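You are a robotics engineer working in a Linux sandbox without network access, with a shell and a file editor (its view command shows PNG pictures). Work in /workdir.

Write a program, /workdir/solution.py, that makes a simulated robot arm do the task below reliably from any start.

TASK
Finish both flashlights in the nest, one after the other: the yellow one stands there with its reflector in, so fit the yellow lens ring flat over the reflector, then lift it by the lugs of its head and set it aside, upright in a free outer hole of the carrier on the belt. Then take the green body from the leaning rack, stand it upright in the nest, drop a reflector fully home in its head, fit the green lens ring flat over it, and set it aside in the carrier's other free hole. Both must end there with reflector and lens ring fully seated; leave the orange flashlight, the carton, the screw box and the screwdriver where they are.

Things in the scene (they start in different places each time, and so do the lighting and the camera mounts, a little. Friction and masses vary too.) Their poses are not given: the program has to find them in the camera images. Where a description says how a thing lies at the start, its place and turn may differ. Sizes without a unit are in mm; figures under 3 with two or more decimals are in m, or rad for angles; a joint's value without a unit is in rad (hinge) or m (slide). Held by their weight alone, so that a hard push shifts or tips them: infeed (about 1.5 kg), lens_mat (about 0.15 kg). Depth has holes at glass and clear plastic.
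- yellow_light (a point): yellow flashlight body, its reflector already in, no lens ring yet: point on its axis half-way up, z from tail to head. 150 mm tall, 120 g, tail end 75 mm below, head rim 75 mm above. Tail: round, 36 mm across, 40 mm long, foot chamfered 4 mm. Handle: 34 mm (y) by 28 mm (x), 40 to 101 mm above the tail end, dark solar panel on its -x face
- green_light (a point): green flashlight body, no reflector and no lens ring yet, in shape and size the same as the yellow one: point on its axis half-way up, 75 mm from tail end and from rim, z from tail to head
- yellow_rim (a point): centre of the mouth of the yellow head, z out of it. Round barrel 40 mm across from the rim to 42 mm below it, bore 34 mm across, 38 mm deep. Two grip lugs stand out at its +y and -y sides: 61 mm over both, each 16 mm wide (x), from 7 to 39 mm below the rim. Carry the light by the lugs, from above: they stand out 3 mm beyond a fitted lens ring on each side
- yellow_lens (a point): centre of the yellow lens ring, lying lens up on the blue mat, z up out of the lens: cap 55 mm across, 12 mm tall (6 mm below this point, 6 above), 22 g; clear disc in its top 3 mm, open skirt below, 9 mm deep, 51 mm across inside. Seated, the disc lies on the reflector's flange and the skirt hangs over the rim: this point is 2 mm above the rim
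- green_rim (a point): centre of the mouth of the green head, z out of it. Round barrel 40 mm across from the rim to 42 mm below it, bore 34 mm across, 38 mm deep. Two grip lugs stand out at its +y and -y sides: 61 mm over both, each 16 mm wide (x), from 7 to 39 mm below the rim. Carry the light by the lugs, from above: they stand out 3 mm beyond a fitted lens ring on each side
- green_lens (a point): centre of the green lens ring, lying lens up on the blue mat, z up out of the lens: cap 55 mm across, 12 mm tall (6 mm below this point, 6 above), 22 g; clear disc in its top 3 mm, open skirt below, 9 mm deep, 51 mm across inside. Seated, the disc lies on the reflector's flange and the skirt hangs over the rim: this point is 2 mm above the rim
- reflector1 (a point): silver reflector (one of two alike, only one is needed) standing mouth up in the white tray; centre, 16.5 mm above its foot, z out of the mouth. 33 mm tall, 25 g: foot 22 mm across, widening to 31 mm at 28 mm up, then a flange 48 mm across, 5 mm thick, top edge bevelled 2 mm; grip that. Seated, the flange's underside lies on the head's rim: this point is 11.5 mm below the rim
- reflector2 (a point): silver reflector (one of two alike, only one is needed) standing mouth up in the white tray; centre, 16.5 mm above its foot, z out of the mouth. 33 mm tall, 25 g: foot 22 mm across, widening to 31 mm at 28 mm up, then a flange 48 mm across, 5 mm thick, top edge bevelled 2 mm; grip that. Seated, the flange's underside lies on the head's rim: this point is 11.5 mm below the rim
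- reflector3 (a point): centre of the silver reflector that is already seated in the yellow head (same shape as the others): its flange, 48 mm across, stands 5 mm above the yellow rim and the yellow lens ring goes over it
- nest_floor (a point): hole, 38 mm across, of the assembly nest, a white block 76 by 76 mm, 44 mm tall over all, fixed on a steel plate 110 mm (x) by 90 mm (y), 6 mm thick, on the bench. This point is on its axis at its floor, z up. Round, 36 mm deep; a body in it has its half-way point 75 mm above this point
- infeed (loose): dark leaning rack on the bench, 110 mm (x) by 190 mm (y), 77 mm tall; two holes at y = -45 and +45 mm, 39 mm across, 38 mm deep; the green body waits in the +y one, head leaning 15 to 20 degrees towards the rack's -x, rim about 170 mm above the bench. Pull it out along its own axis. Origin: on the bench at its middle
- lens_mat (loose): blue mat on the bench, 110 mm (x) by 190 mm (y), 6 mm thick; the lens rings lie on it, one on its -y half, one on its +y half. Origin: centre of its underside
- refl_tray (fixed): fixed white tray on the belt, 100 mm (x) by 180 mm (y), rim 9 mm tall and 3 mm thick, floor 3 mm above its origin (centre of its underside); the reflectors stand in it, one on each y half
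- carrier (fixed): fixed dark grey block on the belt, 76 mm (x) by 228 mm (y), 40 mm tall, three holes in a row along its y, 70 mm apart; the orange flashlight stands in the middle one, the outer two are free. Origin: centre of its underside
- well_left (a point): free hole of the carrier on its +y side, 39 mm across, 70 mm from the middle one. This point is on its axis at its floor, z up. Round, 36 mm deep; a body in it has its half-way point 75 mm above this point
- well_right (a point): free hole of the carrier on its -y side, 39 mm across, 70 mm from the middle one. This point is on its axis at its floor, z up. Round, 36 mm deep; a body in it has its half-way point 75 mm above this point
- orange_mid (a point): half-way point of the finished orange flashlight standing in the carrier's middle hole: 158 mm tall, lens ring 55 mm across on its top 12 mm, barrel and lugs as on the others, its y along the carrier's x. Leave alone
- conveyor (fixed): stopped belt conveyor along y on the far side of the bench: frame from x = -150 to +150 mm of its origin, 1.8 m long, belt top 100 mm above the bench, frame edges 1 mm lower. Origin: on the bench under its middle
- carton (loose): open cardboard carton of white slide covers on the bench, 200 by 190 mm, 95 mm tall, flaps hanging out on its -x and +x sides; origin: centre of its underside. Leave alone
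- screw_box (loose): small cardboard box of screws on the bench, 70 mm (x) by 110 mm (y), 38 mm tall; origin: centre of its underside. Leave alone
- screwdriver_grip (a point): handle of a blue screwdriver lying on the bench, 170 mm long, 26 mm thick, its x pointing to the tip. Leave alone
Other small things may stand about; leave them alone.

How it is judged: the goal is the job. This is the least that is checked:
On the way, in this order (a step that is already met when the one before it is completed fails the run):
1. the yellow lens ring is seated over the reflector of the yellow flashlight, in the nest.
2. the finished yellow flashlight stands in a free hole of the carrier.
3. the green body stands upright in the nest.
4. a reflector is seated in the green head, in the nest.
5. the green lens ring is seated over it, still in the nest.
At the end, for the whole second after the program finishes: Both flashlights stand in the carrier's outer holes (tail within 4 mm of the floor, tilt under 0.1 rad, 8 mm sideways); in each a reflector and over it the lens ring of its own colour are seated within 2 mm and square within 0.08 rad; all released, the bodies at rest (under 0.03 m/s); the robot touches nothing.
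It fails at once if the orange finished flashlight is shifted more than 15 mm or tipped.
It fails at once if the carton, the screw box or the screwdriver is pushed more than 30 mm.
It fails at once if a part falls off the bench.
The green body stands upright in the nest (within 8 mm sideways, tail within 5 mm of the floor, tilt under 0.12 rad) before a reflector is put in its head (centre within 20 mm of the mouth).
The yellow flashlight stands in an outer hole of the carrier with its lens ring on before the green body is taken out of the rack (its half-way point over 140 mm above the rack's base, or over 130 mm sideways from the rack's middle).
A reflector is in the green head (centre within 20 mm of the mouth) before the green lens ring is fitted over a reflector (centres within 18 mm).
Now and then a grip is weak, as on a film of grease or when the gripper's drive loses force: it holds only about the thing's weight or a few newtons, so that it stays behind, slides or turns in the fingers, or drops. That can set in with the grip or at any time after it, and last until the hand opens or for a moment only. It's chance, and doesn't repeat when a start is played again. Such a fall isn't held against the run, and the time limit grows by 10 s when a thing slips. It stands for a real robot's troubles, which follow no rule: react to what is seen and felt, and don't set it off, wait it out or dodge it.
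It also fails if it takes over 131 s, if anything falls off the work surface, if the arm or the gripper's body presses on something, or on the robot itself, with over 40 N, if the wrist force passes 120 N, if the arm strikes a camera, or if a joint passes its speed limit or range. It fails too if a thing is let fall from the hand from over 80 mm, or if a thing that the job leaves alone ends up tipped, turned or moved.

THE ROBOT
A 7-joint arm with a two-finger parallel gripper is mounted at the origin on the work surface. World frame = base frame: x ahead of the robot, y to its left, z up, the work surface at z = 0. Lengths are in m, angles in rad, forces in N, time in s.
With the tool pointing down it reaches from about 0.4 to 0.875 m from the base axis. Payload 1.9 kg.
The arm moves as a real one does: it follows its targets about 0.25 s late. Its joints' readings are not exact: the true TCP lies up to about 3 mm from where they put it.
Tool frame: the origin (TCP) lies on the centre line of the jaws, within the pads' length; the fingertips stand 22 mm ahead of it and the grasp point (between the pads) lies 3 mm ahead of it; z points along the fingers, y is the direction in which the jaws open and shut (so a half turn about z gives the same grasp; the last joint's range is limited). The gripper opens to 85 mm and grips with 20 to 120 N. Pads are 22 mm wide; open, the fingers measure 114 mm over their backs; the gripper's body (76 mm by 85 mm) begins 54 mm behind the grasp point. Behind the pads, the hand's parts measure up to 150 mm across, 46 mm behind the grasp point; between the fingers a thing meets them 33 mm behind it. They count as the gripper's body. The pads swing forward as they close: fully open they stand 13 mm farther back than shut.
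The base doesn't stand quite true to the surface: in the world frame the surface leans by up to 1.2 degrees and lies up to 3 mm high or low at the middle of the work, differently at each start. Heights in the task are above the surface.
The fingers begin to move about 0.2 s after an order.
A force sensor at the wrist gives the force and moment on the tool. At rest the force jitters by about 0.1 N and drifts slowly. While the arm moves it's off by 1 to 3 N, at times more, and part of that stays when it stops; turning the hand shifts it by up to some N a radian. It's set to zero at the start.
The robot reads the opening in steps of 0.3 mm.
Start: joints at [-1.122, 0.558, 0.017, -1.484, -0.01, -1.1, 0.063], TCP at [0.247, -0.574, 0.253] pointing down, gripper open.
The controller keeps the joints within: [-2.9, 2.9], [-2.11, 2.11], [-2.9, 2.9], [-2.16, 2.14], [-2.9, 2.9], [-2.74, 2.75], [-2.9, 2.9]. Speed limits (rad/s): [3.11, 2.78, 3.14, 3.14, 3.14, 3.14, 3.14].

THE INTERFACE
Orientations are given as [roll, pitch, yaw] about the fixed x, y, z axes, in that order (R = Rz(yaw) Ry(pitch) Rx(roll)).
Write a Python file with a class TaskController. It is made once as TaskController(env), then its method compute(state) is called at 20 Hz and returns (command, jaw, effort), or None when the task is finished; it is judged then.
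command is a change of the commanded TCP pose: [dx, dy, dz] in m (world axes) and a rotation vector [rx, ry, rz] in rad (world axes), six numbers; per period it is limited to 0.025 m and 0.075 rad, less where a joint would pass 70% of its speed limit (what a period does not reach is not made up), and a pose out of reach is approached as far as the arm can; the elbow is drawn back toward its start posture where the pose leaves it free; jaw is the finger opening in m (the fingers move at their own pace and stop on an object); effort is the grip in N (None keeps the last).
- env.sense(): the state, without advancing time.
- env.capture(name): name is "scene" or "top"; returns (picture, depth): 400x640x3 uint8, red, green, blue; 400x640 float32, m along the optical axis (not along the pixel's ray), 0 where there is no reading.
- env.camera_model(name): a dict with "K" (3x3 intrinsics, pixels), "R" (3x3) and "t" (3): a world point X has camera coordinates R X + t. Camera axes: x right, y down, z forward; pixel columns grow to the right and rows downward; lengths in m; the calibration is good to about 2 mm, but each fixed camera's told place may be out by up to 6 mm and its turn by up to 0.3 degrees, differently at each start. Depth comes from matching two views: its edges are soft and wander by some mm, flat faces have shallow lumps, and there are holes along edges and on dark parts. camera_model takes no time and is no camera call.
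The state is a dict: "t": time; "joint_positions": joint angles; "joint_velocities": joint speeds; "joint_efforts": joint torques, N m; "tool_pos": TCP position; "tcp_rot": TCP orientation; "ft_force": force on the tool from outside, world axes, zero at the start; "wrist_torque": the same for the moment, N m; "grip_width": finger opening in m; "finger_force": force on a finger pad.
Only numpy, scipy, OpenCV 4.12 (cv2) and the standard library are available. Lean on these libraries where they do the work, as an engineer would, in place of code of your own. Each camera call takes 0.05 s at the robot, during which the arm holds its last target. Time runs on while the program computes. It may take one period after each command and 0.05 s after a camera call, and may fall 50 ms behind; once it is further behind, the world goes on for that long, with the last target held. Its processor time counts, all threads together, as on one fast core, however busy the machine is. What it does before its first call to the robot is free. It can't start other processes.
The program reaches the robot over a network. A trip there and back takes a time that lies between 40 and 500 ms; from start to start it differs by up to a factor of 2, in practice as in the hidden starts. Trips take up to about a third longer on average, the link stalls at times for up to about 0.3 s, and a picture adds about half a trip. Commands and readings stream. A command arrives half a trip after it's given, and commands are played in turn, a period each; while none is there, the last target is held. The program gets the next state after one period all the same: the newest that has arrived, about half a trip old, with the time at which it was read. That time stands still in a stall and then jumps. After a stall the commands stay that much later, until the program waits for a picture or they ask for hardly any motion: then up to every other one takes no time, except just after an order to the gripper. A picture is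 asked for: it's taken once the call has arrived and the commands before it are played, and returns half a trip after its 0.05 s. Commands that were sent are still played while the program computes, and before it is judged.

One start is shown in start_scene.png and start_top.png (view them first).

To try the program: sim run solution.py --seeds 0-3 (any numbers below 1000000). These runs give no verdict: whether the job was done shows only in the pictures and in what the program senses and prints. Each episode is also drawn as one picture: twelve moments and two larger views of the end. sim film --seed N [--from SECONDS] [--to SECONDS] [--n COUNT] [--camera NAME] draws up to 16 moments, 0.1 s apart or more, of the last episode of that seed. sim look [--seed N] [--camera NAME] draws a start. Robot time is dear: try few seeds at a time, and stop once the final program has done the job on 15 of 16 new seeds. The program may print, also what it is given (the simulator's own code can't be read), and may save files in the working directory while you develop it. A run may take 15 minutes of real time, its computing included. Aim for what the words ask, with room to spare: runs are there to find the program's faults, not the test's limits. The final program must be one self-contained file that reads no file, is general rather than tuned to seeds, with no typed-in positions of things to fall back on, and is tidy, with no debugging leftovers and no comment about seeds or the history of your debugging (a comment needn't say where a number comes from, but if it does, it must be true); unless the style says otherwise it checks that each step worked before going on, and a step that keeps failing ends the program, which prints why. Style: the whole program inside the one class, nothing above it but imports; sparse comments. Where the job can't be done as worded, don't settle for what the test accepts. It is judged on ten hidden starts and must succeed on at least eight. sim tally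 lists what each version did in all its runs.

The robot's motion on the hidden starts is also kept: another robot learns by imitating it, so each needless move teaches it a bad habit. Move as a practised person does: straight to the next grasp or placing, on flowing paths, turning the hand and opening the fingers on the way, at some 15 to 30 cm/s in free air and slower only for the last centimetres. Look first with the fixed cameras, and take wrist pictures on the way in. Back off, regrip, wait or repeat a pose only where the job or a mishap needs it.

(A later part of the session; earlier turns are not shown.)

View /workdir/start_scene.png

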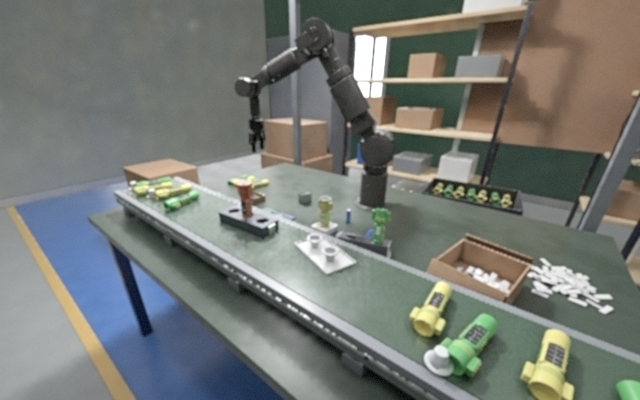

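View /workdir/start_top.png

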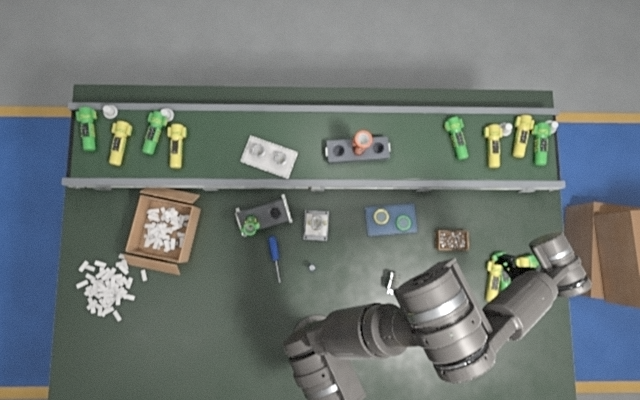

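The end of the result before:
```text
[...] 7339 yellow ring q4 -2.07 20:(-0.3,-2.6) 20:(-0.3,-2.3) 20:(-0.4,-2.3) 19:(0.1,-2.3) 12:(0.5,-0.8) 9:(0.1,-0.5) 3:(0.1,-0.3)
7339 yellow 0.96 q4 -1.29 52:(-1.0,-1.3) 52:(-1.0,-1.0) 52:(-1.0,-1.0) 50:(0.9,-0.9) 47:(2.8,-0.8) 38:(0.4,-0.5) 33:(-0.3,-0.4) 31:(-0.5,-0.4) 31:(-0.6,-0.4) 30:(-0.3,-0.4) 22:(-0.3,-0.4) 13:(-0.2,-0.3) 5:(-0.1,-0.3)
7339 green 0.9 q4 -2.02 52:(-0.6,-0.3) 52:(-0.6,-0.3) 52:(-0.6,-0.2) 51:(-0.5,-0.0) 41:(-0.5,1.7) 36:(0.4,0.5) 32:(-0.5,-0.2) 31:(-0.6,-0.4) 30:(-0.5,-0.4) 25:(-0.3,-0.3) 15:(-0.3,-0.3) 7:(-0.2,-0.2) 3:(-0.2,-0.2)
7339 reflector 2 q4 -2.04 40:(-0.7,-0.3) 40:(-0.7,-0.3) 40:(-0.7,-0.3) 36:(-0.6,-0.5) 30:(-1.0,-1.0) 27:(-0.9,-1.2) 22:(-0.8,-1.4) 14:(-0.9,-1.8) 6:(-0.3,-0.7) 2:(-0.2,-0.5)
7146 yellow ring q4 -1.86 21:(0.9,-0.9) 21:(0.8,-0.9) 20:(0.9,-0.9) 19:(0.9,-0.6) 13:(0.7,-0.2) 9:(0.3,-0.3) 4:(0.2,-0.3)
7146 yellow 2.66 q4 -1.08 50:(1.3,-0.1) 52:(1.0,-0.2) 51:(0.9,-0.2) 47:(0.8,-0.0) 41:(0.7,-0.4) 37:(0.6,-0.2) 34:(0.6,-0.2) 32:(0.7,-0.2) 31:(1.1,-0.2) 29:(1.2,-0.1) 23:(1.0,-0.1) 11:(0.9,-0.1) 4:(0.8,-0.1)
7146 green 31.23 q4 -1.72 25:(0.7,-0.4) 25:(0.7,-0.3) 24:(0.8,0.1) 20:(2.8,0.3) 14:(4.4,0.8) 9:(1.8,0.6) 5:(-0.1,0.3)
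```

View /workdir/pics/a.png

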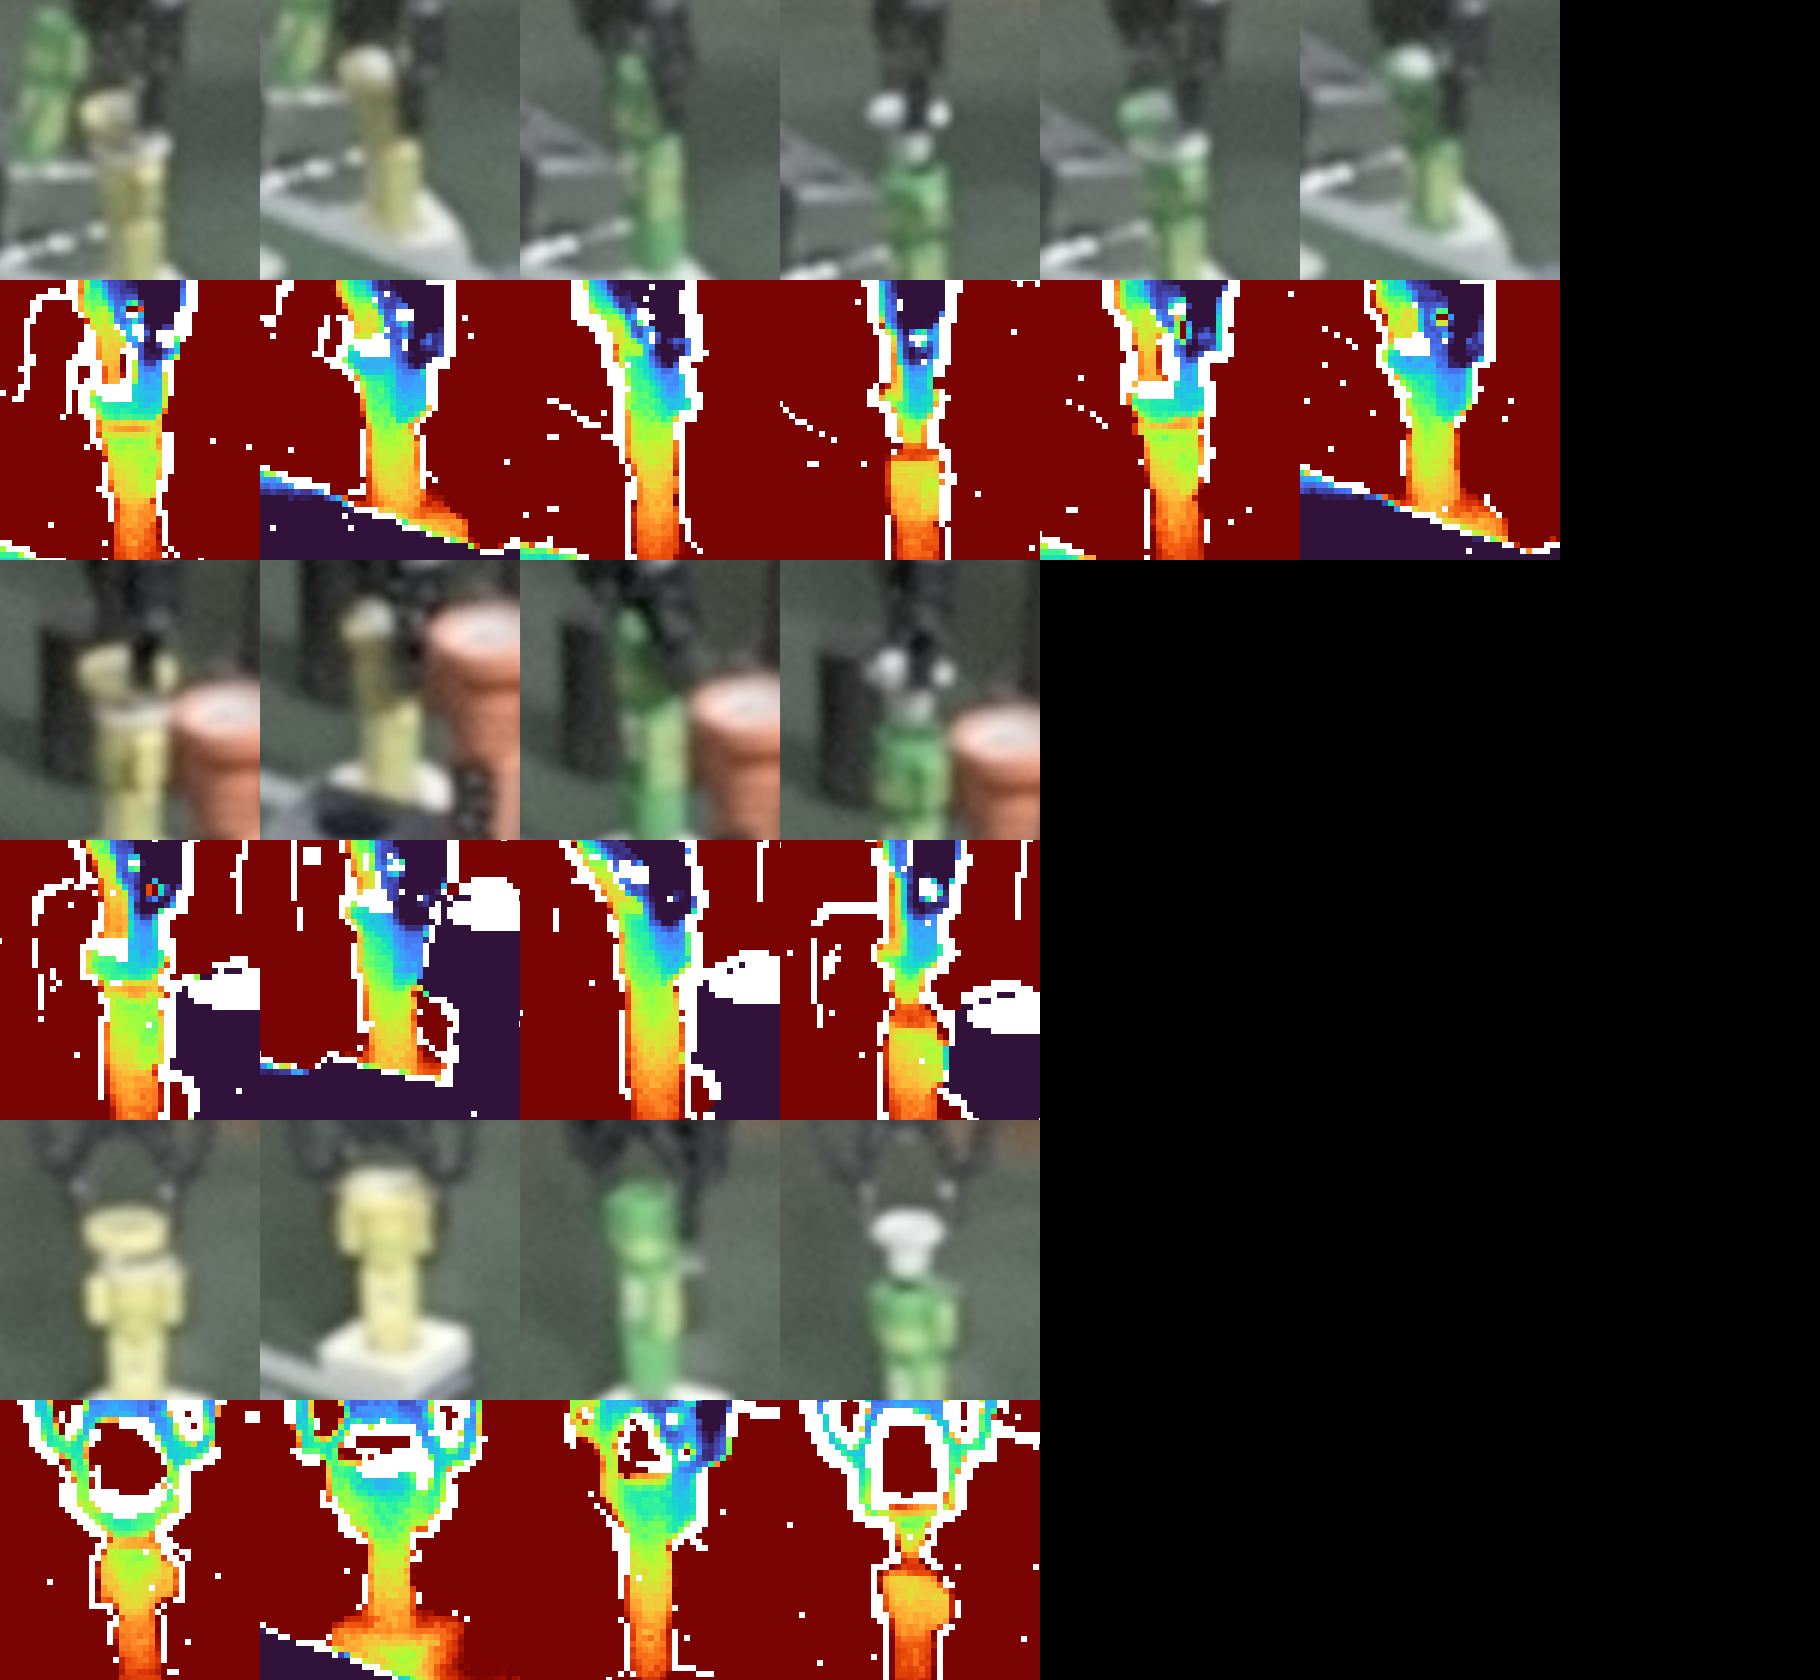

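```bash
cd /workdir/dev; cat > a10.py <<'E'
from shots import *;import glob
s,D=load('7833');s.note=lambda *a:print(*a)
E2=pickle.load(open(glob.glob('../data/ex2*')[0],'rb'))
for sh in E2['shots']:
    s.state=sh['st'];s.sight_hand(s.make_view('scene',*sh['scene']))
# depth-profile estimate of z
for key in('7833','5820','4299','7339','7146'):
    s,D=load(key);o=[]
    for sh in D['shots'][2:]:
        if sh['name']!='scene':continue
        v=s.make_view('scene',*sh['shot']);s.state=sh['st'];told=s.to_bench_frame@s.reported();T=s.to_bench(s.reported())
        T=s.fit(T,[(v,'hand','depth'),(v,'hand','any')],[.004]*3+[0]*3).T
        L=s.apply(np.linalg.inv(T),v.X[(v.depth>0)]);r=np.hypot(L[:,0],L[:,1]);e=s.apply(np.linalg.inv(T),v.eye)[:2];e/=np.linalg.norm(e)
        m=(r<.05)&(abs(L[:,0]*e[1]-L[:,1]*e[0])<.013)&(L[:,2]>-.165)&(L[:,2]<-.115)
        z,r=L[m,2],r[m];c=np.arange(-.156,-.134,.00025)
        err=[np.sum(np.minimum(abs(r-(.022+.0155/(1+np.exp(-(z-k)/.001)))),.006)**2) for k in c]
        o.append([(T-told)[2,3]*1e3,(T-told)[2,3]*1e3-(c[np.argmin(err)]+.146)*1e3])
    print(key,'prior',D['sightings'][0]['drift'][2]*1e3,'\n',np.array(o).T,np.mean(o,0),np.std(o,0))
E
python3 a10.py
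```

```text
hand [-1.44  4.06 -3.38] was [-1.05  4.52 -2.7 ] [0.92 0.4 ]
hand [ 0.98  2.8  -1.61] was [ 0.38  3.95 -2.47] [0.91 0.35]
hand [ 0.83  3.29 -1.26] was [ 0.72  3.46 -2.24] [0.85 0.35]
7833 prior -4.617298043473912 
 [[-1.72 -1.29 -2.29 -2.16 -1.69 -0.5  -3.31 -2.97]
 [ 4.03  4.21  2.71  3.34  4.81  4.    3.19  3.28]] [-1.99  3.69] [0.84 0.64]
5820 prior 6.032734306978399 
 [[ 9.    9.47  9.47  7.69  7.89  8.6   7.59  7.76  9.58  7.5  10.42  6.61  8.83  8.98]
 [10.5  10.47 10.97 10.44  9.39  5.35  8.59  9.51 11.58 11.5   9.92  8.86 11.08  9.48]] [8.53 9.83] [1.01 1.53]
4299 prior -2.58654232328757 
 [[ 0.21  1.93  3.03  2.15  0.07 -0.74  3.42  1.31  3.14 -0.91]
 [ 4.96  7.93  4.28  6.15  6.32  7.76  4.92  6.06  5.39  6.09]] [1.36 5.99] [1.54 1.12]
7339 prior -3.4388702572922014 
 [[ 0.82  1.42  1.66  3.21  0.35  3.64  2.42  0.22 -1.23  0.91]
 [ 4.57  4.67  4.66  6.21  6.85  6.39  5.67  4.97  5.77  7.16]] [1.34 5.69] [1.39 0.9 ]
7146 prior 1.866737408782633 
 [[3.22 1.95 2.8  3.4  1.94 2.97 3.44]
 [6.22 6.95 4.3  7.4  8.44 7.47 6.69]] [2.82 6.78] [0.59 1.2 ]
```

```bash
cd /workdir/dev; python3 - <<'E'
from ed import Ed
e=Ed()
e.cut("    class Mishap","    def compute",'''    class Mishap(Exception):
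        """A step did not work; a fresh look may show how to go on."""

    class DeadEnd(Exception):
        """The job cannot be finished."""

    DT = 0.05
    SPEED, ACCEL, SPIN, CREEP = 0.28, 0.55, 1.25, 0.035
    BELT = 0.100
    COLOURS = ('yellow', 'green')
    UP = np.array([0.0, 0.0, 1.0])
    DOWN = np.diag([1.0, -1.0, -1.0, 1.0])
    DEPTH_OFFSET = (-0.125, -0.375)  # where depth is sampled within a colour pixel
    # width: across the grip. tcp: its height over the part's foot. sink: how far the part goes into its seat.
    # On a body the jaws stop short of the lens ring, so that a slip cannot strip it off.
    RING = NS(width=0.055, tcp=0.0210, opening=0.069, shut=0.045, effort=25, sink=0.009, pull=0.016, entry=0.025)
    REFLECTOR = NS(width=0.048, tcp=0.0435, opening=0.064, shut=0.038, effort=25, sink=0.028, pull=0.018, entry=0.025)
    BODY = NS(width=0.061, tcp=0.1350, opening=0.078, shut=0.0562, effort=35, sink=0.036, pull=0.044, entry=0.042)

    def __init__(self, env):
        self.env = env
        self.make_models()
        self.cams, self.sightings = {}, []
        self.where = {}  # poses of the bodies and of the loose parts
        self.station = {}  # 'rack', 'nest', or the number of a carrier hole
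        self.fitted = {'yellow': {'reflector'}, 'green': set()}
        self.jaw, self.effort, self.exit = 0.085, 25, np.zeros(3)
        self.held = self.grip = self.cmd = self.state = None
        self.steps = self.job()

''')
e.cut("    def job(self)","    # ---------------------------------------------------------------- picking",'''    def job(self):
        failures = Counter()
        try:
            self.survey()
            while True:
                name, step = self.next_step()
                try:
                    yield from step
                    if name == 'finish':
                        return
                except self.Mishap as why:
                    print(f'{name}: {why}')
                    failures[name] += 1
                    if failures[name] > 3:
                        raise self.DeadEnd(f'"{name}" keeps failing: {why}')
                    yield from self.inspect(other_side=failures[name] == 2 and 'not in sight' in str(why))
        except self.DeadEnd as why:
            print('Stopped:', why)

    def next_step(self):
        for colour in self.COLOURS:
            station, fitted = self.station.get(colour), self.fitted[colour]
            if station in (0, 1) and fitted == {'reflector', 'ring'}:
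                continue
            if station != 'nest':
                return f'stand the {colour} body in the nest', self.stand_in_nest(colour)
            if 'reflector' not in fitted:
                return f'fit the {colour} reflector', self.fit_reflector(colour)
            if 'ring' not in fitted:
                return f'fit the {colour} lens ring', self.fit_ring(colour)
            return f'set the {colour} flashlight aside', self.set_aside(colour)
        return 'finish', self.finish()

    def stand_in_nest(self, colour):
        if 'nest' in self.station.values():
            raise self.DeadEnd(f'the {colour} flashlight is unfinished and the nest is taken')
        middle = self.locate(colour) @ self.pose([0, 0, 0.129])
        # Where the arm cannot line up with a leaning body, the hand takes the lugs at an angle.
        hands = [middle @ self.pose(rot=Rotation.from_euler('y', a).as_matrix()) @ self.pose([0, 0, 0.006]) @ self.DOWN
                 for a in np.radians(np.arange(0, 25, 2))]
        yield from self.pick(colour, self.nearest(self.half_turns(next(filter(self.in_reach, hands), hands[-1]))))
        now, things = self.hand(), self.obstacles()
        hands = [T @ np.linalg.inv(self.grip) for T in self.all_turns(self.nest)]
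        hand = min(hands, key=lambda T: self.turn_cost(now, T) + 2 * (not self.in_reach(T))
                   - 400 * min(self.clearance([T], 0.085, things, loaded=False), 0.015))
        yield from self.place(self.nest, hand, self.BODY.opening)
        self.station[colour] = 'nest'

    def fit_reflector(self, colour):
        names = [name for name in self.where if name.startswith('reflector')] or ['reflector']
        seat = self.where[colour] @ self.pose([0, 0, 0.122])
        yield from self.pick(*self.round_grasp(names, [self.hand()]))
        hands = self.all_turns(seat @ self.pose([0, 0, self.REFLECTOR.tcp]) @ self.DOWN)
        yield from self.place(seat, self.nearest(hands), self.RING.opening)
        self.fitted[colour].add('reflector')

    def fit_ring(self, colour):
        seat = self.where[colour] @ self.pose([0, 0, 0.146])
        hands = self.half_turns(seat @ self.pose([0, 0, self.RING.tcp]) @ self.DOWN)
        yield from self.pick(*self.round_grasp([colour + ' ring'], hands))
        yield from self.place(seat, self.nearest(hands), self.BODY.opening)
        self.fitted[colour].add('ring')

    def set_aside(self, colour):
        hands = self.half_turns(self.where[colour] @ self.pose([0, 0, self.BODY.tcp]) @ self.DOWN)
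        yield from self.pick(colour, self.nearest(hands))
        k = min({0, 1} - set(self.station.values()), key=lambda k: self.well_cost(self.wells[k]))
        hands = [T @ np.linalg.inv(self.grip) for T in self.half_turns(self.wells[k])]
        yield from self.place(self.wells[k], self.nearest(hands), self.BODY.opening)
        self.station[colour] = k

    def well_cost(self, well):
        """Fill the far hole first, unless a flashlight there would hide the nest from the scene camera."""
        sight, offset = (self.cams['scene'][1] - self.nest)[:2, 3], (well - self.nest)[:2, 3]
        aside = abs(sight[0] * offset[1] - sight[1] * offset[0]) / np.linalg.norm(sight)
        return -np.linalg.norm(offset) - 10 * min(aside, 0.06)

    def finish(self):
        if self.exit.any():
            yield from self.follow(self.shifted(self.cmd, 0.08 * self.UP), 0.18)
            self.exit = np.zeros(3)
            yield from self.rest(6)
            self.verify(self.look('scene'))
        print('Both flashlights stand finished in the carrier.')

    def locate(self, name):
        if name not in self.where:
            raise self.Mishap(f'the {name} is not in sight in a pose that can be gripped')
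        return self.where[name]

    def inspect(self, other_side):
        """Swing the arm out of the top camera's way and find out how everything stands."""
        now = self.hand()
        bearing = 1.0 if (now[1, 3] > 0) != other_side else -1.1
        yaw = self.heading(now) + bearing - np.arctan2(now[1, 3], now[0, 3])
        park = self.pose([0.56 * np.cos(bearing), 0.56 * np.sin(bearing), 0.28], yaw) @ self.DOWN
        self.held = None
        self.exit = self.exit + 0.02 * self.UP
        yield from self.travel(self.nearest(self.half_turns(park)), np.zeros(3), self.BODY.opening)
        yield from self.rest(6)
        top, scene = self.look('top'), self.look('scene')
        self.where, self.station = {}, {}
        for station, T in [('nest', self.nest), *enumerate(self.wells)]:
            head = self.within(top, T[2, 3] + 0.125, T[2, 3] + 0.18, T[:, 3], 0.036)
            if head.sum() > 40:
                colour = max(self.COLOURS, key=lambda c: np.percentile(top.maps[c][head], 90))
                self.where[colour] = self.turn_lugs(top, T, colour)
                self.station[colour], self.fitted[colour] = station, self.contents(top, T, colour)
                if 'ring' in self.fitted[colour]:
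                    self.check_ring(top, scene, colour)
        self.find_loose(top, scene)
        self.note('inspect', self.station, self.fitted, {n: T[:3, 3] * 1e3 for n, T in self.where.items()})

''')
e.cut("    def kind(self","    def turn_cost",'''    def kind(self, name):
        return self.RING if 'ring' in name else self.REFLECTOR if 'reflector' in name else self.BODY

    def half_turns(self, T):
        return [T, T @ self.pose(yaw=np.pi)]

    def all_turns(self, T):
        return [T @ self.pose(yaw=a) for a in np.radians(np.arange(0, 360, 10))]

''')
e.cut("    def round_grasp","    # ---------------------------------------------------------------- moving",'''    def round_grasp(self, names, then):
        """The part and the turn of the hand that leave the fingers room and need the least turning."""
        now, options = self.hand(), []
        for name in names:
            kind, T = self.kind(name), self.locate(name)
            things = self.obstacles(name)
            things = things[things[:, 2] > T[2, 3] + 0.008]
            for hand in self.all_turns(T @ self.pose([0, 0, kind.tcp]) @ self.DOWN):
                room = self.clearance([hand], kind.opening, things, tips=0.05)
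                cost = self.turn_cost(now, hand) + min(self.turn_cost(hand, later) for later in then)
                cost += 3 * np.linalg.norm((hand - self.nest)[:2, 3]) - 400 * min(room, 0.012)
                options.append((cost, name, hand, room))
        self.note('room', min(options, key=lambda o: o[0])[3] * 1e3)
        return min(options, key=lambda o: o[0])[1:3]

    def pick(self, name, hand):
        kind, thing = self.kind(name), self.where[name]
        back = -hand[:3, 2]
        self.effort = kind.effort
        if np.linalg.norm((self.hand() - hand)[:3, 3]) < 0.04:
            yield from self.follow(self.to_robot(hand), 0.08)
        elif len(self.sightings) < 2:
            yield from self.travel(self.shifted(hand, kind.entry * back), 0.01 * back, kind.opening)
            yield from self.settle()
            self.sight_hand(self.look('scene'))
            yield from self.follow(self.to_robot(hand), 0.06)
        else:
            yield from self.travel(hand, kind.entry * back, kind.opening)
        self.exit = kind.entry * back
        yield from self.rest(3)
        try:
            yield from self.close_on(name)
        except self.Mishap:
            self.jaw = kind.opening
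            yield from self.rest(8)
            raise
        self.note('picked', name, self.state['grip_width'] * 1e3, self.state['finger_force'])
        # The jaws centre the part, and their closing swing pushes it a little way down.
        self.grip = np.linalg.inv(self.to_bench(self.reported())) @ self.shifted(thing, -0.001 * self.UP)
        self.grip[1, 3] -= self.apply(self.grip, [0, 0, min(kind.tcp, 0.129)])[1]
        self.held, self.width, self.exit = name, self.state['grip_width'], kind.pull * thing[:3, 2]
        del self.where[name]
        self.station.pop(name, None)

    def close_on(self, name):
        kind = self.kind(name)
        for attempt in range(3):
            self.jaw = kind.shut
            yield from self.rest(8)
            if attempt == 0:
                view = self.look('scene')
                self.sight_hand(view)
                self.verify(view, but=name)
            yield from self.until(lambda: self.state['grip_width'] < kind.width + 0.004, 1.5)
            yield from self.rest(2)
            if abs(self.state['grip_width'] - kind.width) > 0.0035:
                raise self.Mishap(f'the {name} was not between the fingers')
            if self.state['finger_force'] > 0.4 * kind.effort:
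                return
            print(f'The grip on the {name} feels weak: gripping again.')
            self.jaw = kind.opening
            yield from self.until(lambda: self.state['grip_width'] > kind.width + 0.004, 1.5)
        raise self.Mishap(f'the grip on the {name} stays weak')

    def place(self, seat, hand, opening):
        name, kind = self.held, self.kind(self.held)
        body, nudge = kind is self.BODY, np.zeros(3)
        hover = (kind.sink + 0.018) * self.UP
        # A body's tail is far from the grip and is looked at; small parts only until the hand has been seen here.
        look = body or all(np.linalg.norm(s.p[:2] - seat[:2, 3]) > 0.06 for s in self.sightings[1:])
        yield from self.travel(self.shifted(self.seated(hand, seat), hover), 0.012 * self.UP, end_speed=0 if look else self.CREEP)
        for attempt in range(5 if body else 2):
            if attempt:
                print(f'The {name} met an edge: trying beside it.')
                yield from self.follow(self.to_robot(self.shifted(hand, hover + nudge)), 0.1)
            if look or attempt:
                yield from self.settle()
                view = self.look('scene')
                self.sight_hand(view)
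                if body:
                    self.sight_load(view)
            hand = self.seated(hand, seat)
            home, way = yield from self.lower(self.to_robot(self.shifted(hand, nudge)), 0 if look or attempt else self.CREEP)
            if home:
                break
            nudge = nudge + 0.004 * way
        if body and not home:
            yield from self.follow(self.to_robot(self.shifted(hand, hover)), 0.1)
            raise self.DeadEnd(f'the {name} body will not go into its hole')
        if body:
            self.where[name] = self.pose(seat[:3, 3], self.heading(hand @ self.grip, 1) - np.pi / 2)
        self.note('placed', name, home)
        self.held, self.jaw = None, opening
        self.exit = -hand[:3, 2] * (0.045 if body else 0.018)
        yield from self.rest(7)
        if not home:
            raise self.Mishap(f'the {name} did not feel fully home')

    def seated(self, hand, seat):
        """The hand pose nearest to this one that stands the held part square on the seat."""
        part = hand @ self.grip
        square = self.pose(seat[:3, 3], rot=self.turn_to(part[:3, 2], self.UP) @ part[:3, :3])
        return square @ np.linalg.inv(self.grip)

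    def lower(self, home, speed):
        """Feed the part down, giving way to side forces. Returns whether it went home, and which way to try if not."""
        kind, start, up = self.kind(self.held), self.cmd, self.to_bench_frame[2, :3]
        body, sink = kind is self.BODY, kind.sink
        level = top = (start - home)[:3, 3] @ up
        turn = Rotation.from_matrix(start[:3, :3] @ home[:3, :3].T).as_rotvec()
        aside, give = (start - home)[:3, 3] - top * up, np.zeros(3)
        free, track, entered, snag = [], [], not body, None
        for _ in range(200):
            self.check_hold()
            offset = (self.reported() - home)[:3, 3]
            reached, wrench = offset @ up, np.r_[self.state['ft_force'], self.state['wrist_torque']]
            if reached > sink + 0.006 or not free:
                free.append(wrench)
            wrench = wrench - np.median(free[-8:], axis=0)
            push = wrench[:3] @ up
            side = wrench[:3] - push * up
            track.append((self.state['t'], reached))
            still = all(abs(h - reached) < 0.0004 for t, h in track if t > track[-1][0] - 0.6)
            if push > 3 and reached > 0.0045 and snag is None:
                snag = wrench
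            if push < 1.5:
                snag = None
            if push > 35 or (push > 6 and still) or (level <= 0 and reached < (0.003 if push > 2 else 0.0014)):
                break
            if np.linalg.norm(side) > 2.5 and body:
                wish = np.clip(offset - reached * up + 0.0002 * side, -0.004, 0.004)
                give = give + np.clip(wish - give, -0.0002, 0.0002)
            # The arm answers late: a body is not sent deep until its tail is felt to be through the mouth.
            entered |= reached < sink - (0.002 if push < 3 else 0.0055)
            end = -0.0006 if entered else sink - 0.007
            cap = 0.02 if sink - 0.007 < level < sink + 0.003 else 0.06 if level < sink else self.CREEP
            speed = min(cap, speed + 0.012, np.sqrt(0.3 * max(level - end, 0)))
            level = max(level - speed * self.DT, end)
            rest = self.ease(np.clip((level - sink - 0.004) / max(top - sink - 0.004, 1e-4), 0, 1))
            rot = Rotation.from_rotvec(rest * turn).as_matrix() @ home[:3, :3]
            yield self.pose(home[:3, 3] + level * up + rest * aside + give, rot=rot)
        self.note('lower', aside * 1e3, np.degrees(turn), 'give', give * 1e3, 'F', wrench[:3], 'at', offset * 1e3, snag)
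        if (reached < sink - 0.014) if body else (reached < 0.0045 and snag is None):
            return True, None
        # The centre of pressure shows which side of the part is caught.
        force, moment = np.split(wrench if body or snag is None else snag, 2)
        hand = self.reported()
        lever = self.apply(hand @ self.grip, [0, 0, 0]) - self.apply(hand, [0, 0, -self.SENSOR])
        caught = np.cross(up, moment - np.cross(lever, force))
        self.note('caught', caught / max(force @ up, 1) * 1e3)
        return False, caught / (np.linalg.norm(caught) + 1e-9) * (1 if kind is self.RING else -1)

    def check_hold(self):
        if self.held and self.state['grip_width'] < self.width - 0.003:
            raise self.Mishap(f'the {self.held} slipped out of the fingers')

''')
e.rep("    COLOURS =","    SENSOR = 0.15  # the wrist sensor's distance behind the TCP\n    COLOURS =")
e.rep("import itertools\n","import itertools\nfrom collections import Counter\n")
e.cut("    def follow(self","    def travel",'''    def follow(self, goal, speed):
        u = np.linspace(0, 1, 30)
        P = self.cmd[:3, 3] + np.outer(u, (goal - self.cmd)[:3, 3])
        yield from self.play(self.blend(self.cmd, goal, P, self.ease(u)), np.full(len(u), speed))

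    def play(self, poses, caps, jaw=None, jaw_from=0, end_speed=0):
        """Run through the robot's poses within the limits of speed, acceleration and turning rate."""
        P, R = poses[:, :3, 3], Rotation.from_matrix(poses[:, :3, :3])
        steps, turns = np.diff(P, axis=0), (R[1:] * R[:-1].inv()).as_rotvec()
        ds = np.linalg.norm(steps, axis=1) + 1e-7
        bend = np.linalg.norm(np.diff(steps / ds[:, None], axis=0), axis=1) / ds[1:]
        v = np.minimum(caps, np.r_[0, np.sqrt(2 * self.ACCEL / (bend + 1e-6)), end_speed])
        v[1:] = np.minimum(v[1:], self.SPIN * ds / (np.linalg.norm(turns, axis=1) + 1e-9))
        for i in range(1, len(v)):
            v[i] = min(v[i], np.sqrt(v[i - 1] ** 2 + 2 * self.ACCEL * ds[i - 1]))
        for i in range(len(v) - 2, -1, -1):
            v[i] = min(v[i], np.sqrt(v[i + 1] ** 2 + 1.5 * self.ACCEL * ds[i]))
        t = np.r_[0, np.cumsum(2 * ds / (v[1:] + v[:-1]))]
        at = np.interp(np.arange(-1, t[-1] / self.DT + 2) * self.DT, t, np.arange(len(t)))
        step = np.zeros(3)
        for x in ndimage.uniform_filter1d(at, 3, mode='nearest')[1:-3 if end_speed else None]:
            i = min(int(x), len(ds) - 1)
            try:
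                self.check_hold()
            except self.Mishap:
                for share in (0.8, 0.6, 0.4, 0.2):
                    yield self.shifted(self.cmd, share * step)
                raise
            if jaw and i >= jaw_from:
                self.jaw = jaw
            p = P[i] + (x - i) * steps[i]
            step = p - self.cmd[:3, 3]
            yield self.pose(p, rot=(Rotation.from_rotvec((x - i) * turns[i]) * R[i]).as_matrix())

''')
e.rep("def travel(self, goal, entry, jaw=None):","def travel(self, goal, entry, jaw=None, end_speed=0):")
e.rep("for s in line[1:]]","for s in line[1:] if entry.any()]")
e.rep("caps, jaw, len(out) + 10)","caps, jaw, len(out) + 10, end_speed)")
e.rep("def clearance(self, hands, width, things=None, wanted=0.0, floor=False):","def clearance(self, hands, width, things, wanted=0.0, tips=0.018, loaded=True):")
e.rep("""        hands, things = np.array(hands), self.obstacles() if things is None else things
        drop = self.kind(self.held).tcp if self.held else 0.022
""","""        hands, loaded = np.array(hands), loaded and self.held
        drop = self.kind(self.held).tcp if loaded else 0.022
""")
e.rep("half + 0.015, 0.018)","half + 0.015, tips)");e.rep("z - tip - floor * (tip > 0)","z - tip")
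e.rep("        if self.held:\n            for radius","        if loaded:\n            for radius")
e.rep("local = 0.001 ** 2 * np.exp(-np.sum((a - b) ** 2) / (2 * 0.3 ** 2))","local = 0.0013 ** 2 * np.exp(-np.sum((a - b) ** 2) / (2 * 0.25 ** 2))")
e.rep("np.diag([0.001, 0.001, 0.0018])","np.diag([0.001, 0.001, 0.0015])");e.rep("[1, 1, 0.0022]","[1, 1, 0.003]")
e.cut("    def sight_load","    def look",'''    def sight_load(self, view):
        """Measure how the body hangs in the fingers."""
        hand = self.to_bench(self.reported())
        T, sigma = hand @ self.grip, [0.0015, 0.0007, 0.001, 0.005, 0.03, 0.02]
        slipped = self.find_slip(view, T)
        if slipped is not None:
            print(f'The {self.held} body has moved in the fingers.')
            T, sigma = slipped, [0.003, 0.001, 0.003, 0.005, 0.06, 0.02]
        f = self.fit(T, [(view, 'hanging', 'depth'), (view, 'hanging', 'any')], sigma, pivot=(0, 0, 0.129))
        self.note('load', (f.T - hand @ self.grip)[:3, 3] * 1e3, f.quality)
        self.grip = np.linalg.inv(hand) @ f.T

    def find_slip(self, view, T):
        """The pose of a body that has slid or swung between the pads, or None if it hangs as it was taken."""
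        heights, options = np.arange(-0.012, 0.1, 0.003), []
        front = (view.eye - T[:3, 3]) * [1, 1, 0]
        front /= np.linalg.norm(front)
        skin = np.array([0.016 * front] + [0.012 * (front + k * np.cross(front, self.UP)) for k in (-1, 1)])
        weight = np.where(heights > 0.002, 1, np.where(heights < -0.002, -1, 0))[:, None]
        for angle, slide in itertools.product(np.radians(np.arange(-27, 28, 3)), np.arange(0, 0.027, 0.003)):
            swing = self.pose([0, 0, 0.129], rot=Rotation.from_euler('y', angle).as_matrix())
            moved = T @ swing @ self.pose([0, 0, -0.129 - slide])
            uv, z = self.project(view, (moved[:3, 3] + np.outer(heights, moved[:3, 2]))[:, None] + skin)
            seen = ndimage.map_coordinates(view.depth, uv.T[::-1], order=0).T
            known = seen > z - 0.03
            score = np.sum(weight * known * (np.exp(-((seen - z) / 0.008) ** 2) - 0.5))
            options.append((score + 2.5 * (abs(angle) < 0.06 and slide < 0.004), angle, slide, moved))
        _, angle, slide, moved = max(options, key=lambda o: o[0])
        self.note('slip', np.degrees(angle), slide * 1e3, _, max(o[0] for o in options if abs(o[1]) > .06 or o[2] > .004))
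        return None if abs(angle) < 0.06 and slide < 0.004 else moved

    def patch(self, view, shape, T):
        """The pixels where a shape should show and nothing stands in front of it, and the depth due there."""
        window, depth, _ = self.cast(view, self.shape[shape], T)
        mask, due = np.zeros(view.depth.shape, bool), np.zeros(view.depth.shape)
        mask[window], due[window] = view.near[window] > depth - 0.04, depth
        return mask, due[mask], mask.sum() / max(np.isfinite(depth).sum(), 1)

    def contents(self, view, T, colour):
        """What a head holds, or None if it is hidden. Glass has no depth; silver has no colour."""
        mouth, _, share = self.patch(view, 'mouth', T)
        if share < 0.7:
            return None
        paint = np.percentile(view.maps[colour][self.patch(view, 'standing', T)[0]], 90)
        tint, glass = np.median(view.maps[colour][mouth]), np.mean(view.depth[mouth] == 0)
        self.note('contents', view.name, colour, tint, paint, glass, np.median(view.maps['bright'][mouth]))
        return ({'reflector'} if tint < max(0.45 * paint, 15) else set()) | ({'ring'} if glass > 0.5 else set())

    def verify(self, view, but=None):
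        """Check the bodies that have been put down, as far as the scene camera sees them."""
        for colour, station in self.station.items():
            if colour == but or station == 'rack':
                continue
            T = self.where[colour]
            body, due, share = self.patch(view, 'standing', T)
            self.note('verify', colour, share, np.mean(abs(view.depth[body] - due) < 0.015), self.fitted[colour])
            if share > 0.3 and np.mean(abs(view.depth[body] - due) < 0.015) < 0.3:
                raise self.Mishap(f'the {colour} body is not where it was put')
            contents = self.contents(view, T, colour)
            missing = set() if contents is None else self.fitted[colour] - contents
            if 'ring' in missing or (missing and 'ring' not in contents):
                raise self.Mishap(f'the {colour} head lacks its {missing.pop()}')

    def check_ring(self, top, scene, colour):
        """A ring that rides on the reflector's flange stands too high: it counts as loose."""
        due = self.where[colour] @ self.pose([0, 0, 0.146])
        T = self.fit(due, [(top, 'lens', 'glass')], [0.01, 0.01, 0, 0, 0, 0]).T
        rim = self.within(top, due[2, 3] + 0.003, due[2, 3] + 0.035, T[:, 3], 0.026)
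        height = np.median(top.X[rim][:, 2]) - due[2, 3] - 0.012 if rim.sum() > 10 else 0
        f = self.fit(T, [(top, 'lens', 'glass'), (scene, 'ring', 'any'), (scene, 'ring', 'depth')], [0.003, 0.003, 0.004, 0.1, 0.1, 0], pivot=(0, 0, 0.01))
        self.note('ringcheck', (T - due)[:2, 3] * 1e3, height * 1e3, (f.T - due)[:3, 3] * 1e3, np.degrees(self.tilt(f.T)), f.quality)
        if height + (f.T - due)[2, 3] > 0.005:
            self.fitted[colour].remove('ring')
            self.where[colour + ' ring'] = self.shifted(T, 0.005 * self.UP)

''')
e.cut("        carrier, self.nest, green =","        for keys, reaches",'''        carrier, self.nest = self.find_carrier(top), self.find_nest(top)
        yellow = self.turn_lugs(top, self.nest, 'yellow')
        orange = carrier @ self.pose([0, 0, 0.004], np.pi / 2)
        self.wells = [carrier @ self.pose([0, y, 0.004], np.pi / 2) for y in (-0.07, 0.07)]

''')
e.cut("        scene = self.make_view('scene', *shots['scene'])\n        self.where =","        a, b = (self.cams",'''        self.where, self.station = {'yellow': yellow}, {'yellow': 'nest'}
        self.find_loose(top, self.make_view('scene', *shots['scene']))

''')
e.rep("        self.exit = np.zeros(3)\n        self.note('survey'","        self.note('survey'")
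e.rep(", np.degrees(self.tilt(self.where['green'])))",")")
e.rep("    def map_obstacles",'''    def find_loose(self, top, scene):
        found = {f'reflector {k + 1}': T for k, T in enumerate(self.find_reflectors(top))}
        for colour in self.COLOURS:
            if 'ring' not in self.fitted[colour] and colour + ' ring' not in self.where:
                found[colour + ' ring'] = self.find_ring(top, colour)
        if 'green' not in self.where:
            found['green'] = self.find_green(top, scene)
            if found['green'] is not None:
                self.station['green'] = 'rack'
        self.where.update({name: T for name, T in found.items() if T is not None})
        self.map_obstacles(top)

    def map_obstacles''')
e.rep("self.KINDS['body'] else -0.01","self.BODY else -0.01")
e.rep("            bore=","            mouth=[lathe((14, 154), (14, 155))], bore=")
e.cut("    def find_ring","    def find_carrier",'''    def find_ring(self, top, colour):
        """A ring of this colour that lies flat on something."""
        for lens in sorted(self.find_lenses(top), key=lambda f: -f.tint[colour]):
            around = self.within(top, -0.01, 0.3, lens.p, 0.045) & ~self.within(top, -0.01, 0.3, lens.p, 0.031)
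            if max(lens.tint, key=lens.tint.get) != colour or not 0.35 < np.hypot(*lens.p[:2]) < 0.86 or not around.any():
                continue
            floor = np.percentile(top.X[around][:, 2], 60)
            if floor < 0.012:
                red, _, blue = top.rgb[lens.blob].mean(0)
                floor = 0.006 if blue > red + 5 or np.percentile(top.X[around][:, 2], 40) > 0.0035 else 0.0
            self.note('ring', colour, lens.tint, lens.p * 1e3, floor * 1e3, top.rgb[lens.blob].mean(0))
            if lens.p[2] - floor < 0.02:
                T = self.pose(self.at_height(top, lens.blob, floor + 0.012).mean(0) - 0.012 * self.UP)
                return self.fit(T, [(top, 'lens', 'glass')], [0.003, 0.003, 0, 0, 0, 0]).T
        return None

''')
e.rep("""blob=blob,
                                **{c: top.maps[c][rim].mean() for c in ('yellow', 'green')}))""","""blob=blob,
                                tint={c: top.maps[c][rim].mean() for c in self.COLOURS}))""")
e.rep("""        if not lenses:
            return None""","""        if not lenses:
            raise self.DeadEnd('the carrier is not in sight')""")
e.rep("""        if best is None:
            return None""","""        if best is None:
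            raise self.DeadEnd('the nest is not in sight')""")
e.rep("        return max(fits, key=lambda f: f.quality.sum()).T","        return self.pose(max(fits, key=lambda f: f.quality.sum()).T[:3, 3] + 0.008 * self.UP)")
e.rep("    def find_nest(self, top):\n",'    def find_nest(self, top):\n        """The floor of the nest\'s hole, found from the white block under the yellow flashlight."""\n')
e.rep("def find_green(self, top):",'def find_green(self, top, scene):\n        """The green body in the rack; the slope of the rack\'s top tells which way it leans."""')
e.cut("                return self.pose([*centre[:2], 0.15]","    @staticmethod\n    def robust_solve",'''                cues = [(top, 'standing', 'any'), (top, 'standing', 'green'), (top, 'bore', 'dark'),
                        (scene, 'standing', 'any'), (scene, 'standing', 'depth')]
                T = self.pose([*centre[:2], 0.15] - 0.131 * rot[:, 2], rot=rot)
                f = self.fit(T, cues, [0.006, 0.006, 0.002, 0.015, 0.015, 0.07], pivot=(0, 0, 0.13))
                self.note('green', self.apply(f.T, [0, 0, .15]) * 1e3, np.degrees(self.tilt(f.T)), f.quality)
                if self.patch(top, 'mouth', f.T)[2] > 0.9:
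                    return f.T
        return None

''')
e.rep("""            if 0.02 < np.linalg.norm(P - centre, axis=1).max() < 0.033 and floor.sum() > 60:
""","""            heights = top.X[..., 2][self.within(top, self.BELT, 0.2, centre, 0.021)]
            cup = top.X[..., 2][self.within(top, self.BELT, 0.2, centre, 0.007)]
            if not (0.02 < np.linalg.norm(P - centre, axis=1).max() < 0.033 and floor.sum() > 60 and len(cup)):
                continue
            self.note('refl', np.percentile(heights, 80) * 1e3, np.median(cup) * 1e3)
            if abs(np.percentile(heights, 80) - self.BELT - 0.035) < 0.005 and np.median(cup) < self.BELT + 0.029:
""")
e.save()
E
cat > a11.py <<'E'
from shots import *
for key in sys.argv[1:]:
    s,D=load(key);s.note=lambda *a:print('   ',*[round(float(x),2) if isinstance(x,(float,np.floating)) else x for x in a]);print(key)
    s.nest=s.pose([*s.nest[:2,3],.008])
    top=s.make_view('top',*D['shots'][0]['shot']);s.find_reflectors(top);s.find_ring(top,'yellow');s.find_ring(top,'green');s.contents(top,s.nest,'yellow')
    for sh in D['shots'][2:]:
        v=s.make_view(sh['name'],*sh['shot']);s.state=sh['st'];H=s.to_bench(s.reported())
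        if sh['held'] in('yellow','green'): s.find_slip(v,H@sh['grip'])
        if sh['held']:continue
        for c in s.COLOURS:
            T=sh['where'].get(c)
            if T is None or s.tilt(T)>.1 or np.linalg.norm((T-H)[:3,3])<.17:continue
            b,due,share=s.patch(v,'standing',T);print('%.0f'%s.state['t'],c,'%.2f %.2f'%(share,np.mean(abs(v.depth[b]-due)<.015)),end='');print('        ',s.contents(v,T,c))
E
python3 a11.py 7833 5820 4299 7339 7146 | paste -sd' ' | sed 's/ \([0-9]\{4\}\) /\n\1\n/g; s/}/}\n/g; s/None/None\n/g' | tr -s ' '
```

```text
7833 refl 130.81 114.2 refl 129.21 113.56 ring yellow {'yellow': np.float32(22.494623), 'green': np.float32(5.322581)}
 [430.59 365.85 16.43] 6.0 [164.82 174.58 160.17] ring green {'yellow': np.float32(-29.227722), 'green': np.float32(14.287128)}
 [429.78 279.46 15.86] 6.0 [142.14 174.52 166.79] contents top yellow 4.0 8.0 0.0 176.33 7 yellow 0.95 0.76 contents scene yellow -0.5 41.0 0.0 183.67 {'reflector'}
 slip 0.0 0.0 34.64 27.17 slip 0.0 0.0 34.9 28.66 slip 0.0 0.0 44.68 37.04 62 yellow 0.71 0.80 contents scene yellow 29.0 47.0 0.78 200.67 {'ring'}
 62 green 0.98 0.69 contents scene green 22.0 41.0 0.81 192.0 {'ring'}
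 62 yellow 0.96 0.40 contents top yellow 6.0 60.3 1.0 177.0 {'reflector', 'ring'}
 62 green 0.00 0.00 None

5820
 refl 130.49 112.54 refl 131.68 113.91 ring yellow {'yellow': np.float32(17.648935), 'green': np.float32(-44.574467)}
 [626.41 217.68 260.33] 140.52 [206.31 189.3 181.72] ring yellow {'yellow': np.float32(17.247524), 'green': np.float32(4.732673)}
 [378.16 217.43 17.39] 6.0 [163.74 172.69 161.21] ring green {'yellow': np.float32(-29.17647), 'green': np.float32(12.460784)}
 [404.79 309.48 16.24] 6.0 [142.55 174.2 169.99] contents top yellow 5.0 19.0 0.02 163.67 7 yellow 0.82 0.87 contents scene yellow -2.0 38.0 0.0 174.83 {'reflector'}
 9 yellow 0.83 0.89 contents scene yellow -2.0 38.0 0.19 177.0 {'reflector'}
 slip 0.0 0.0 32.21 24.75 30 yellow 0.99 0.68 contents scene yellow 16.0 49.0 0.98 197.5 {'reflector', 'ring'}
 slip 0.0 0.0 24.07 17.36 41 yellow 0.99 0.69 contents scene yellow 16.5 49.7 0.98 200.5 {'reflector', 'ring'}
 41 green 0.83 0.75 contents scene green 32.5 39.0 0.62 112.83 {'ring'}
 51 yellow 0.99 0.68 contents scene yellow 16.5 50.0 0.98 200.17 {'reflector', 'ring'}
 51 green 0.84 0.84 contents scene green 1.5 29.0 0.12 171.67 {'reflector'}
 59 yellow 0.98 0.68 contents scene yellow 16.0 49.0 0.98 198.83 {'reflector', 'ring'}
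 slip 0.0 0.0 32.65 24.53 69 yellow 0.98 0.69 contents scene yellow 14.5 49.0 0.98 199.33 {'reflector', 'ring'}
 69 green 0.96 0.70 contents scene green 20.0 42.0 0.88 191.0 {'ring'}
 70 yellow 0.09 0.19 None
 70 green 0.22 0.27 None

4299
 refl 131.74 114.59 refl 131.64 112.71 ring yellow {'yellow': np.float32(19.540817), 'green': np.float32(3.1734693)}
 [431.2 338.84 17.62] 6.0 [157.19 164.4 153.06] ring green {'yellow': np.float32(-22.95), 'green': np.float32(11.78)}
 [399.27 439.13 18.55] 6.0 [140.35 166.88 163.45] contents top yellow 3.0 6.0 0.0 121.33 7 yellow 0.76 0.81 contents scene yellow 0.0 59.0 0.05 210.33 {'reflector'}
 9 yellow 0.79 0.83 contents scene yellow 1.0 59.0 0.1 212.0 {'reflector'}
 slip 0.0 0.0 25.72 19.62 27 yellow 0.99 0.66 contents scene yellow 24.0 66.0 0.98 217.0 {'reflector', 'ring'}
 slip 0.0 0.0 21.98 14.5 38 yellow 0.99 0.66 contents scene yellow 23.0 67.0 0.98 217.33 {'reflector', 'ring'}
 38 green 0.74 0.76 contents scene green 39.0 51.0 0.3 129.67 set() 47 yellow 0.99 0.67 contents scene yellow 24.0 68.0 0.98 223.33 {'reflector', 'ring'}
 47 green 0.77 0.86 contents scene green 1.0 41.0 0.0 216.17 {'reflector'}

7339
 refl 128.78 121.83 refl 131.74 115.67 refl 131.15 116.15 ring yellow {'yellow': np.float32(18.4), 'green': np.float32(4.69)}
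 [485.89 203.08 18. ] 6.0 [154.74 163.77 151.77] ring green {'yellow': np.float32(-21.65), 'green': np.float32(15.24)}
 [502.21 291.55 15.77] 6.0 [132.26 161.95 155.49] contents top yellow 4.0 19.0 0.0 169.33 6 yellow 0.94 0.75 contents scene yellow 7.5 68.0 0.0 239.67 {'reflector'}
 8 yellow 0.94 0.77 contents scene yellow 7.5 69.0 0.0 240.0 {'reflector'}
 slip 0.0 0.0 40.88 32.66 27 yellow 0.99 0.70 contents scene yellow 40.0 75.0 0.81 234.0 {'ring'}
 slip -6.0 0.0 25.73 25.73 37 yellow 0.98 0.70 contents scene yellow 40.0 75.0 0.81 234.33 {'ring'}
 37 green 0.94 0.68 contents scene green 41.0 50.0 0.58 135.67 {'ring'}
 47 yellow 0.98 0.68 contents scene yellow 40.0 75.0 0.81 234.33 {'ring'}
 47 green 0.94 0.70 contents scene green 7.5 49.0 0.0 236.83 {'reflector'}

7146
 refl 132.94 121.34 refl 131.27 113.66 refl 132.94 116.07 ring yellow {'yellow': np.float32(19.059406), 'green': np.float32(5.108911)}
 [345.24 287.39 18.17] 6.0 [165.68 174.41 160.96] ring green {'yellow': np.float32(-27.676767), 'green': np.float32(14.606061)}
 [374.14 375.97 15.82] 6.0 [140.91 171.97 166.38] contents top yellow 5.0 7.0 0.0 143.83 7 yellow 0.76 0.80 contents scene yellow -1.0 34.0 0.26 168.33 {'reflector'}
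 8 yellow 0.76 0.83 contents scene yellow -1.0 34.0 0.16 170.0 {'reflector'}
 slip 0.0 0.0 31.83 22.42 26 yellow 0.92 0.70 contents scene yellow 21.0 36.0 0.89 187.0 {'ring'}
 slip -3.0 0.0 20.55 15.65
```

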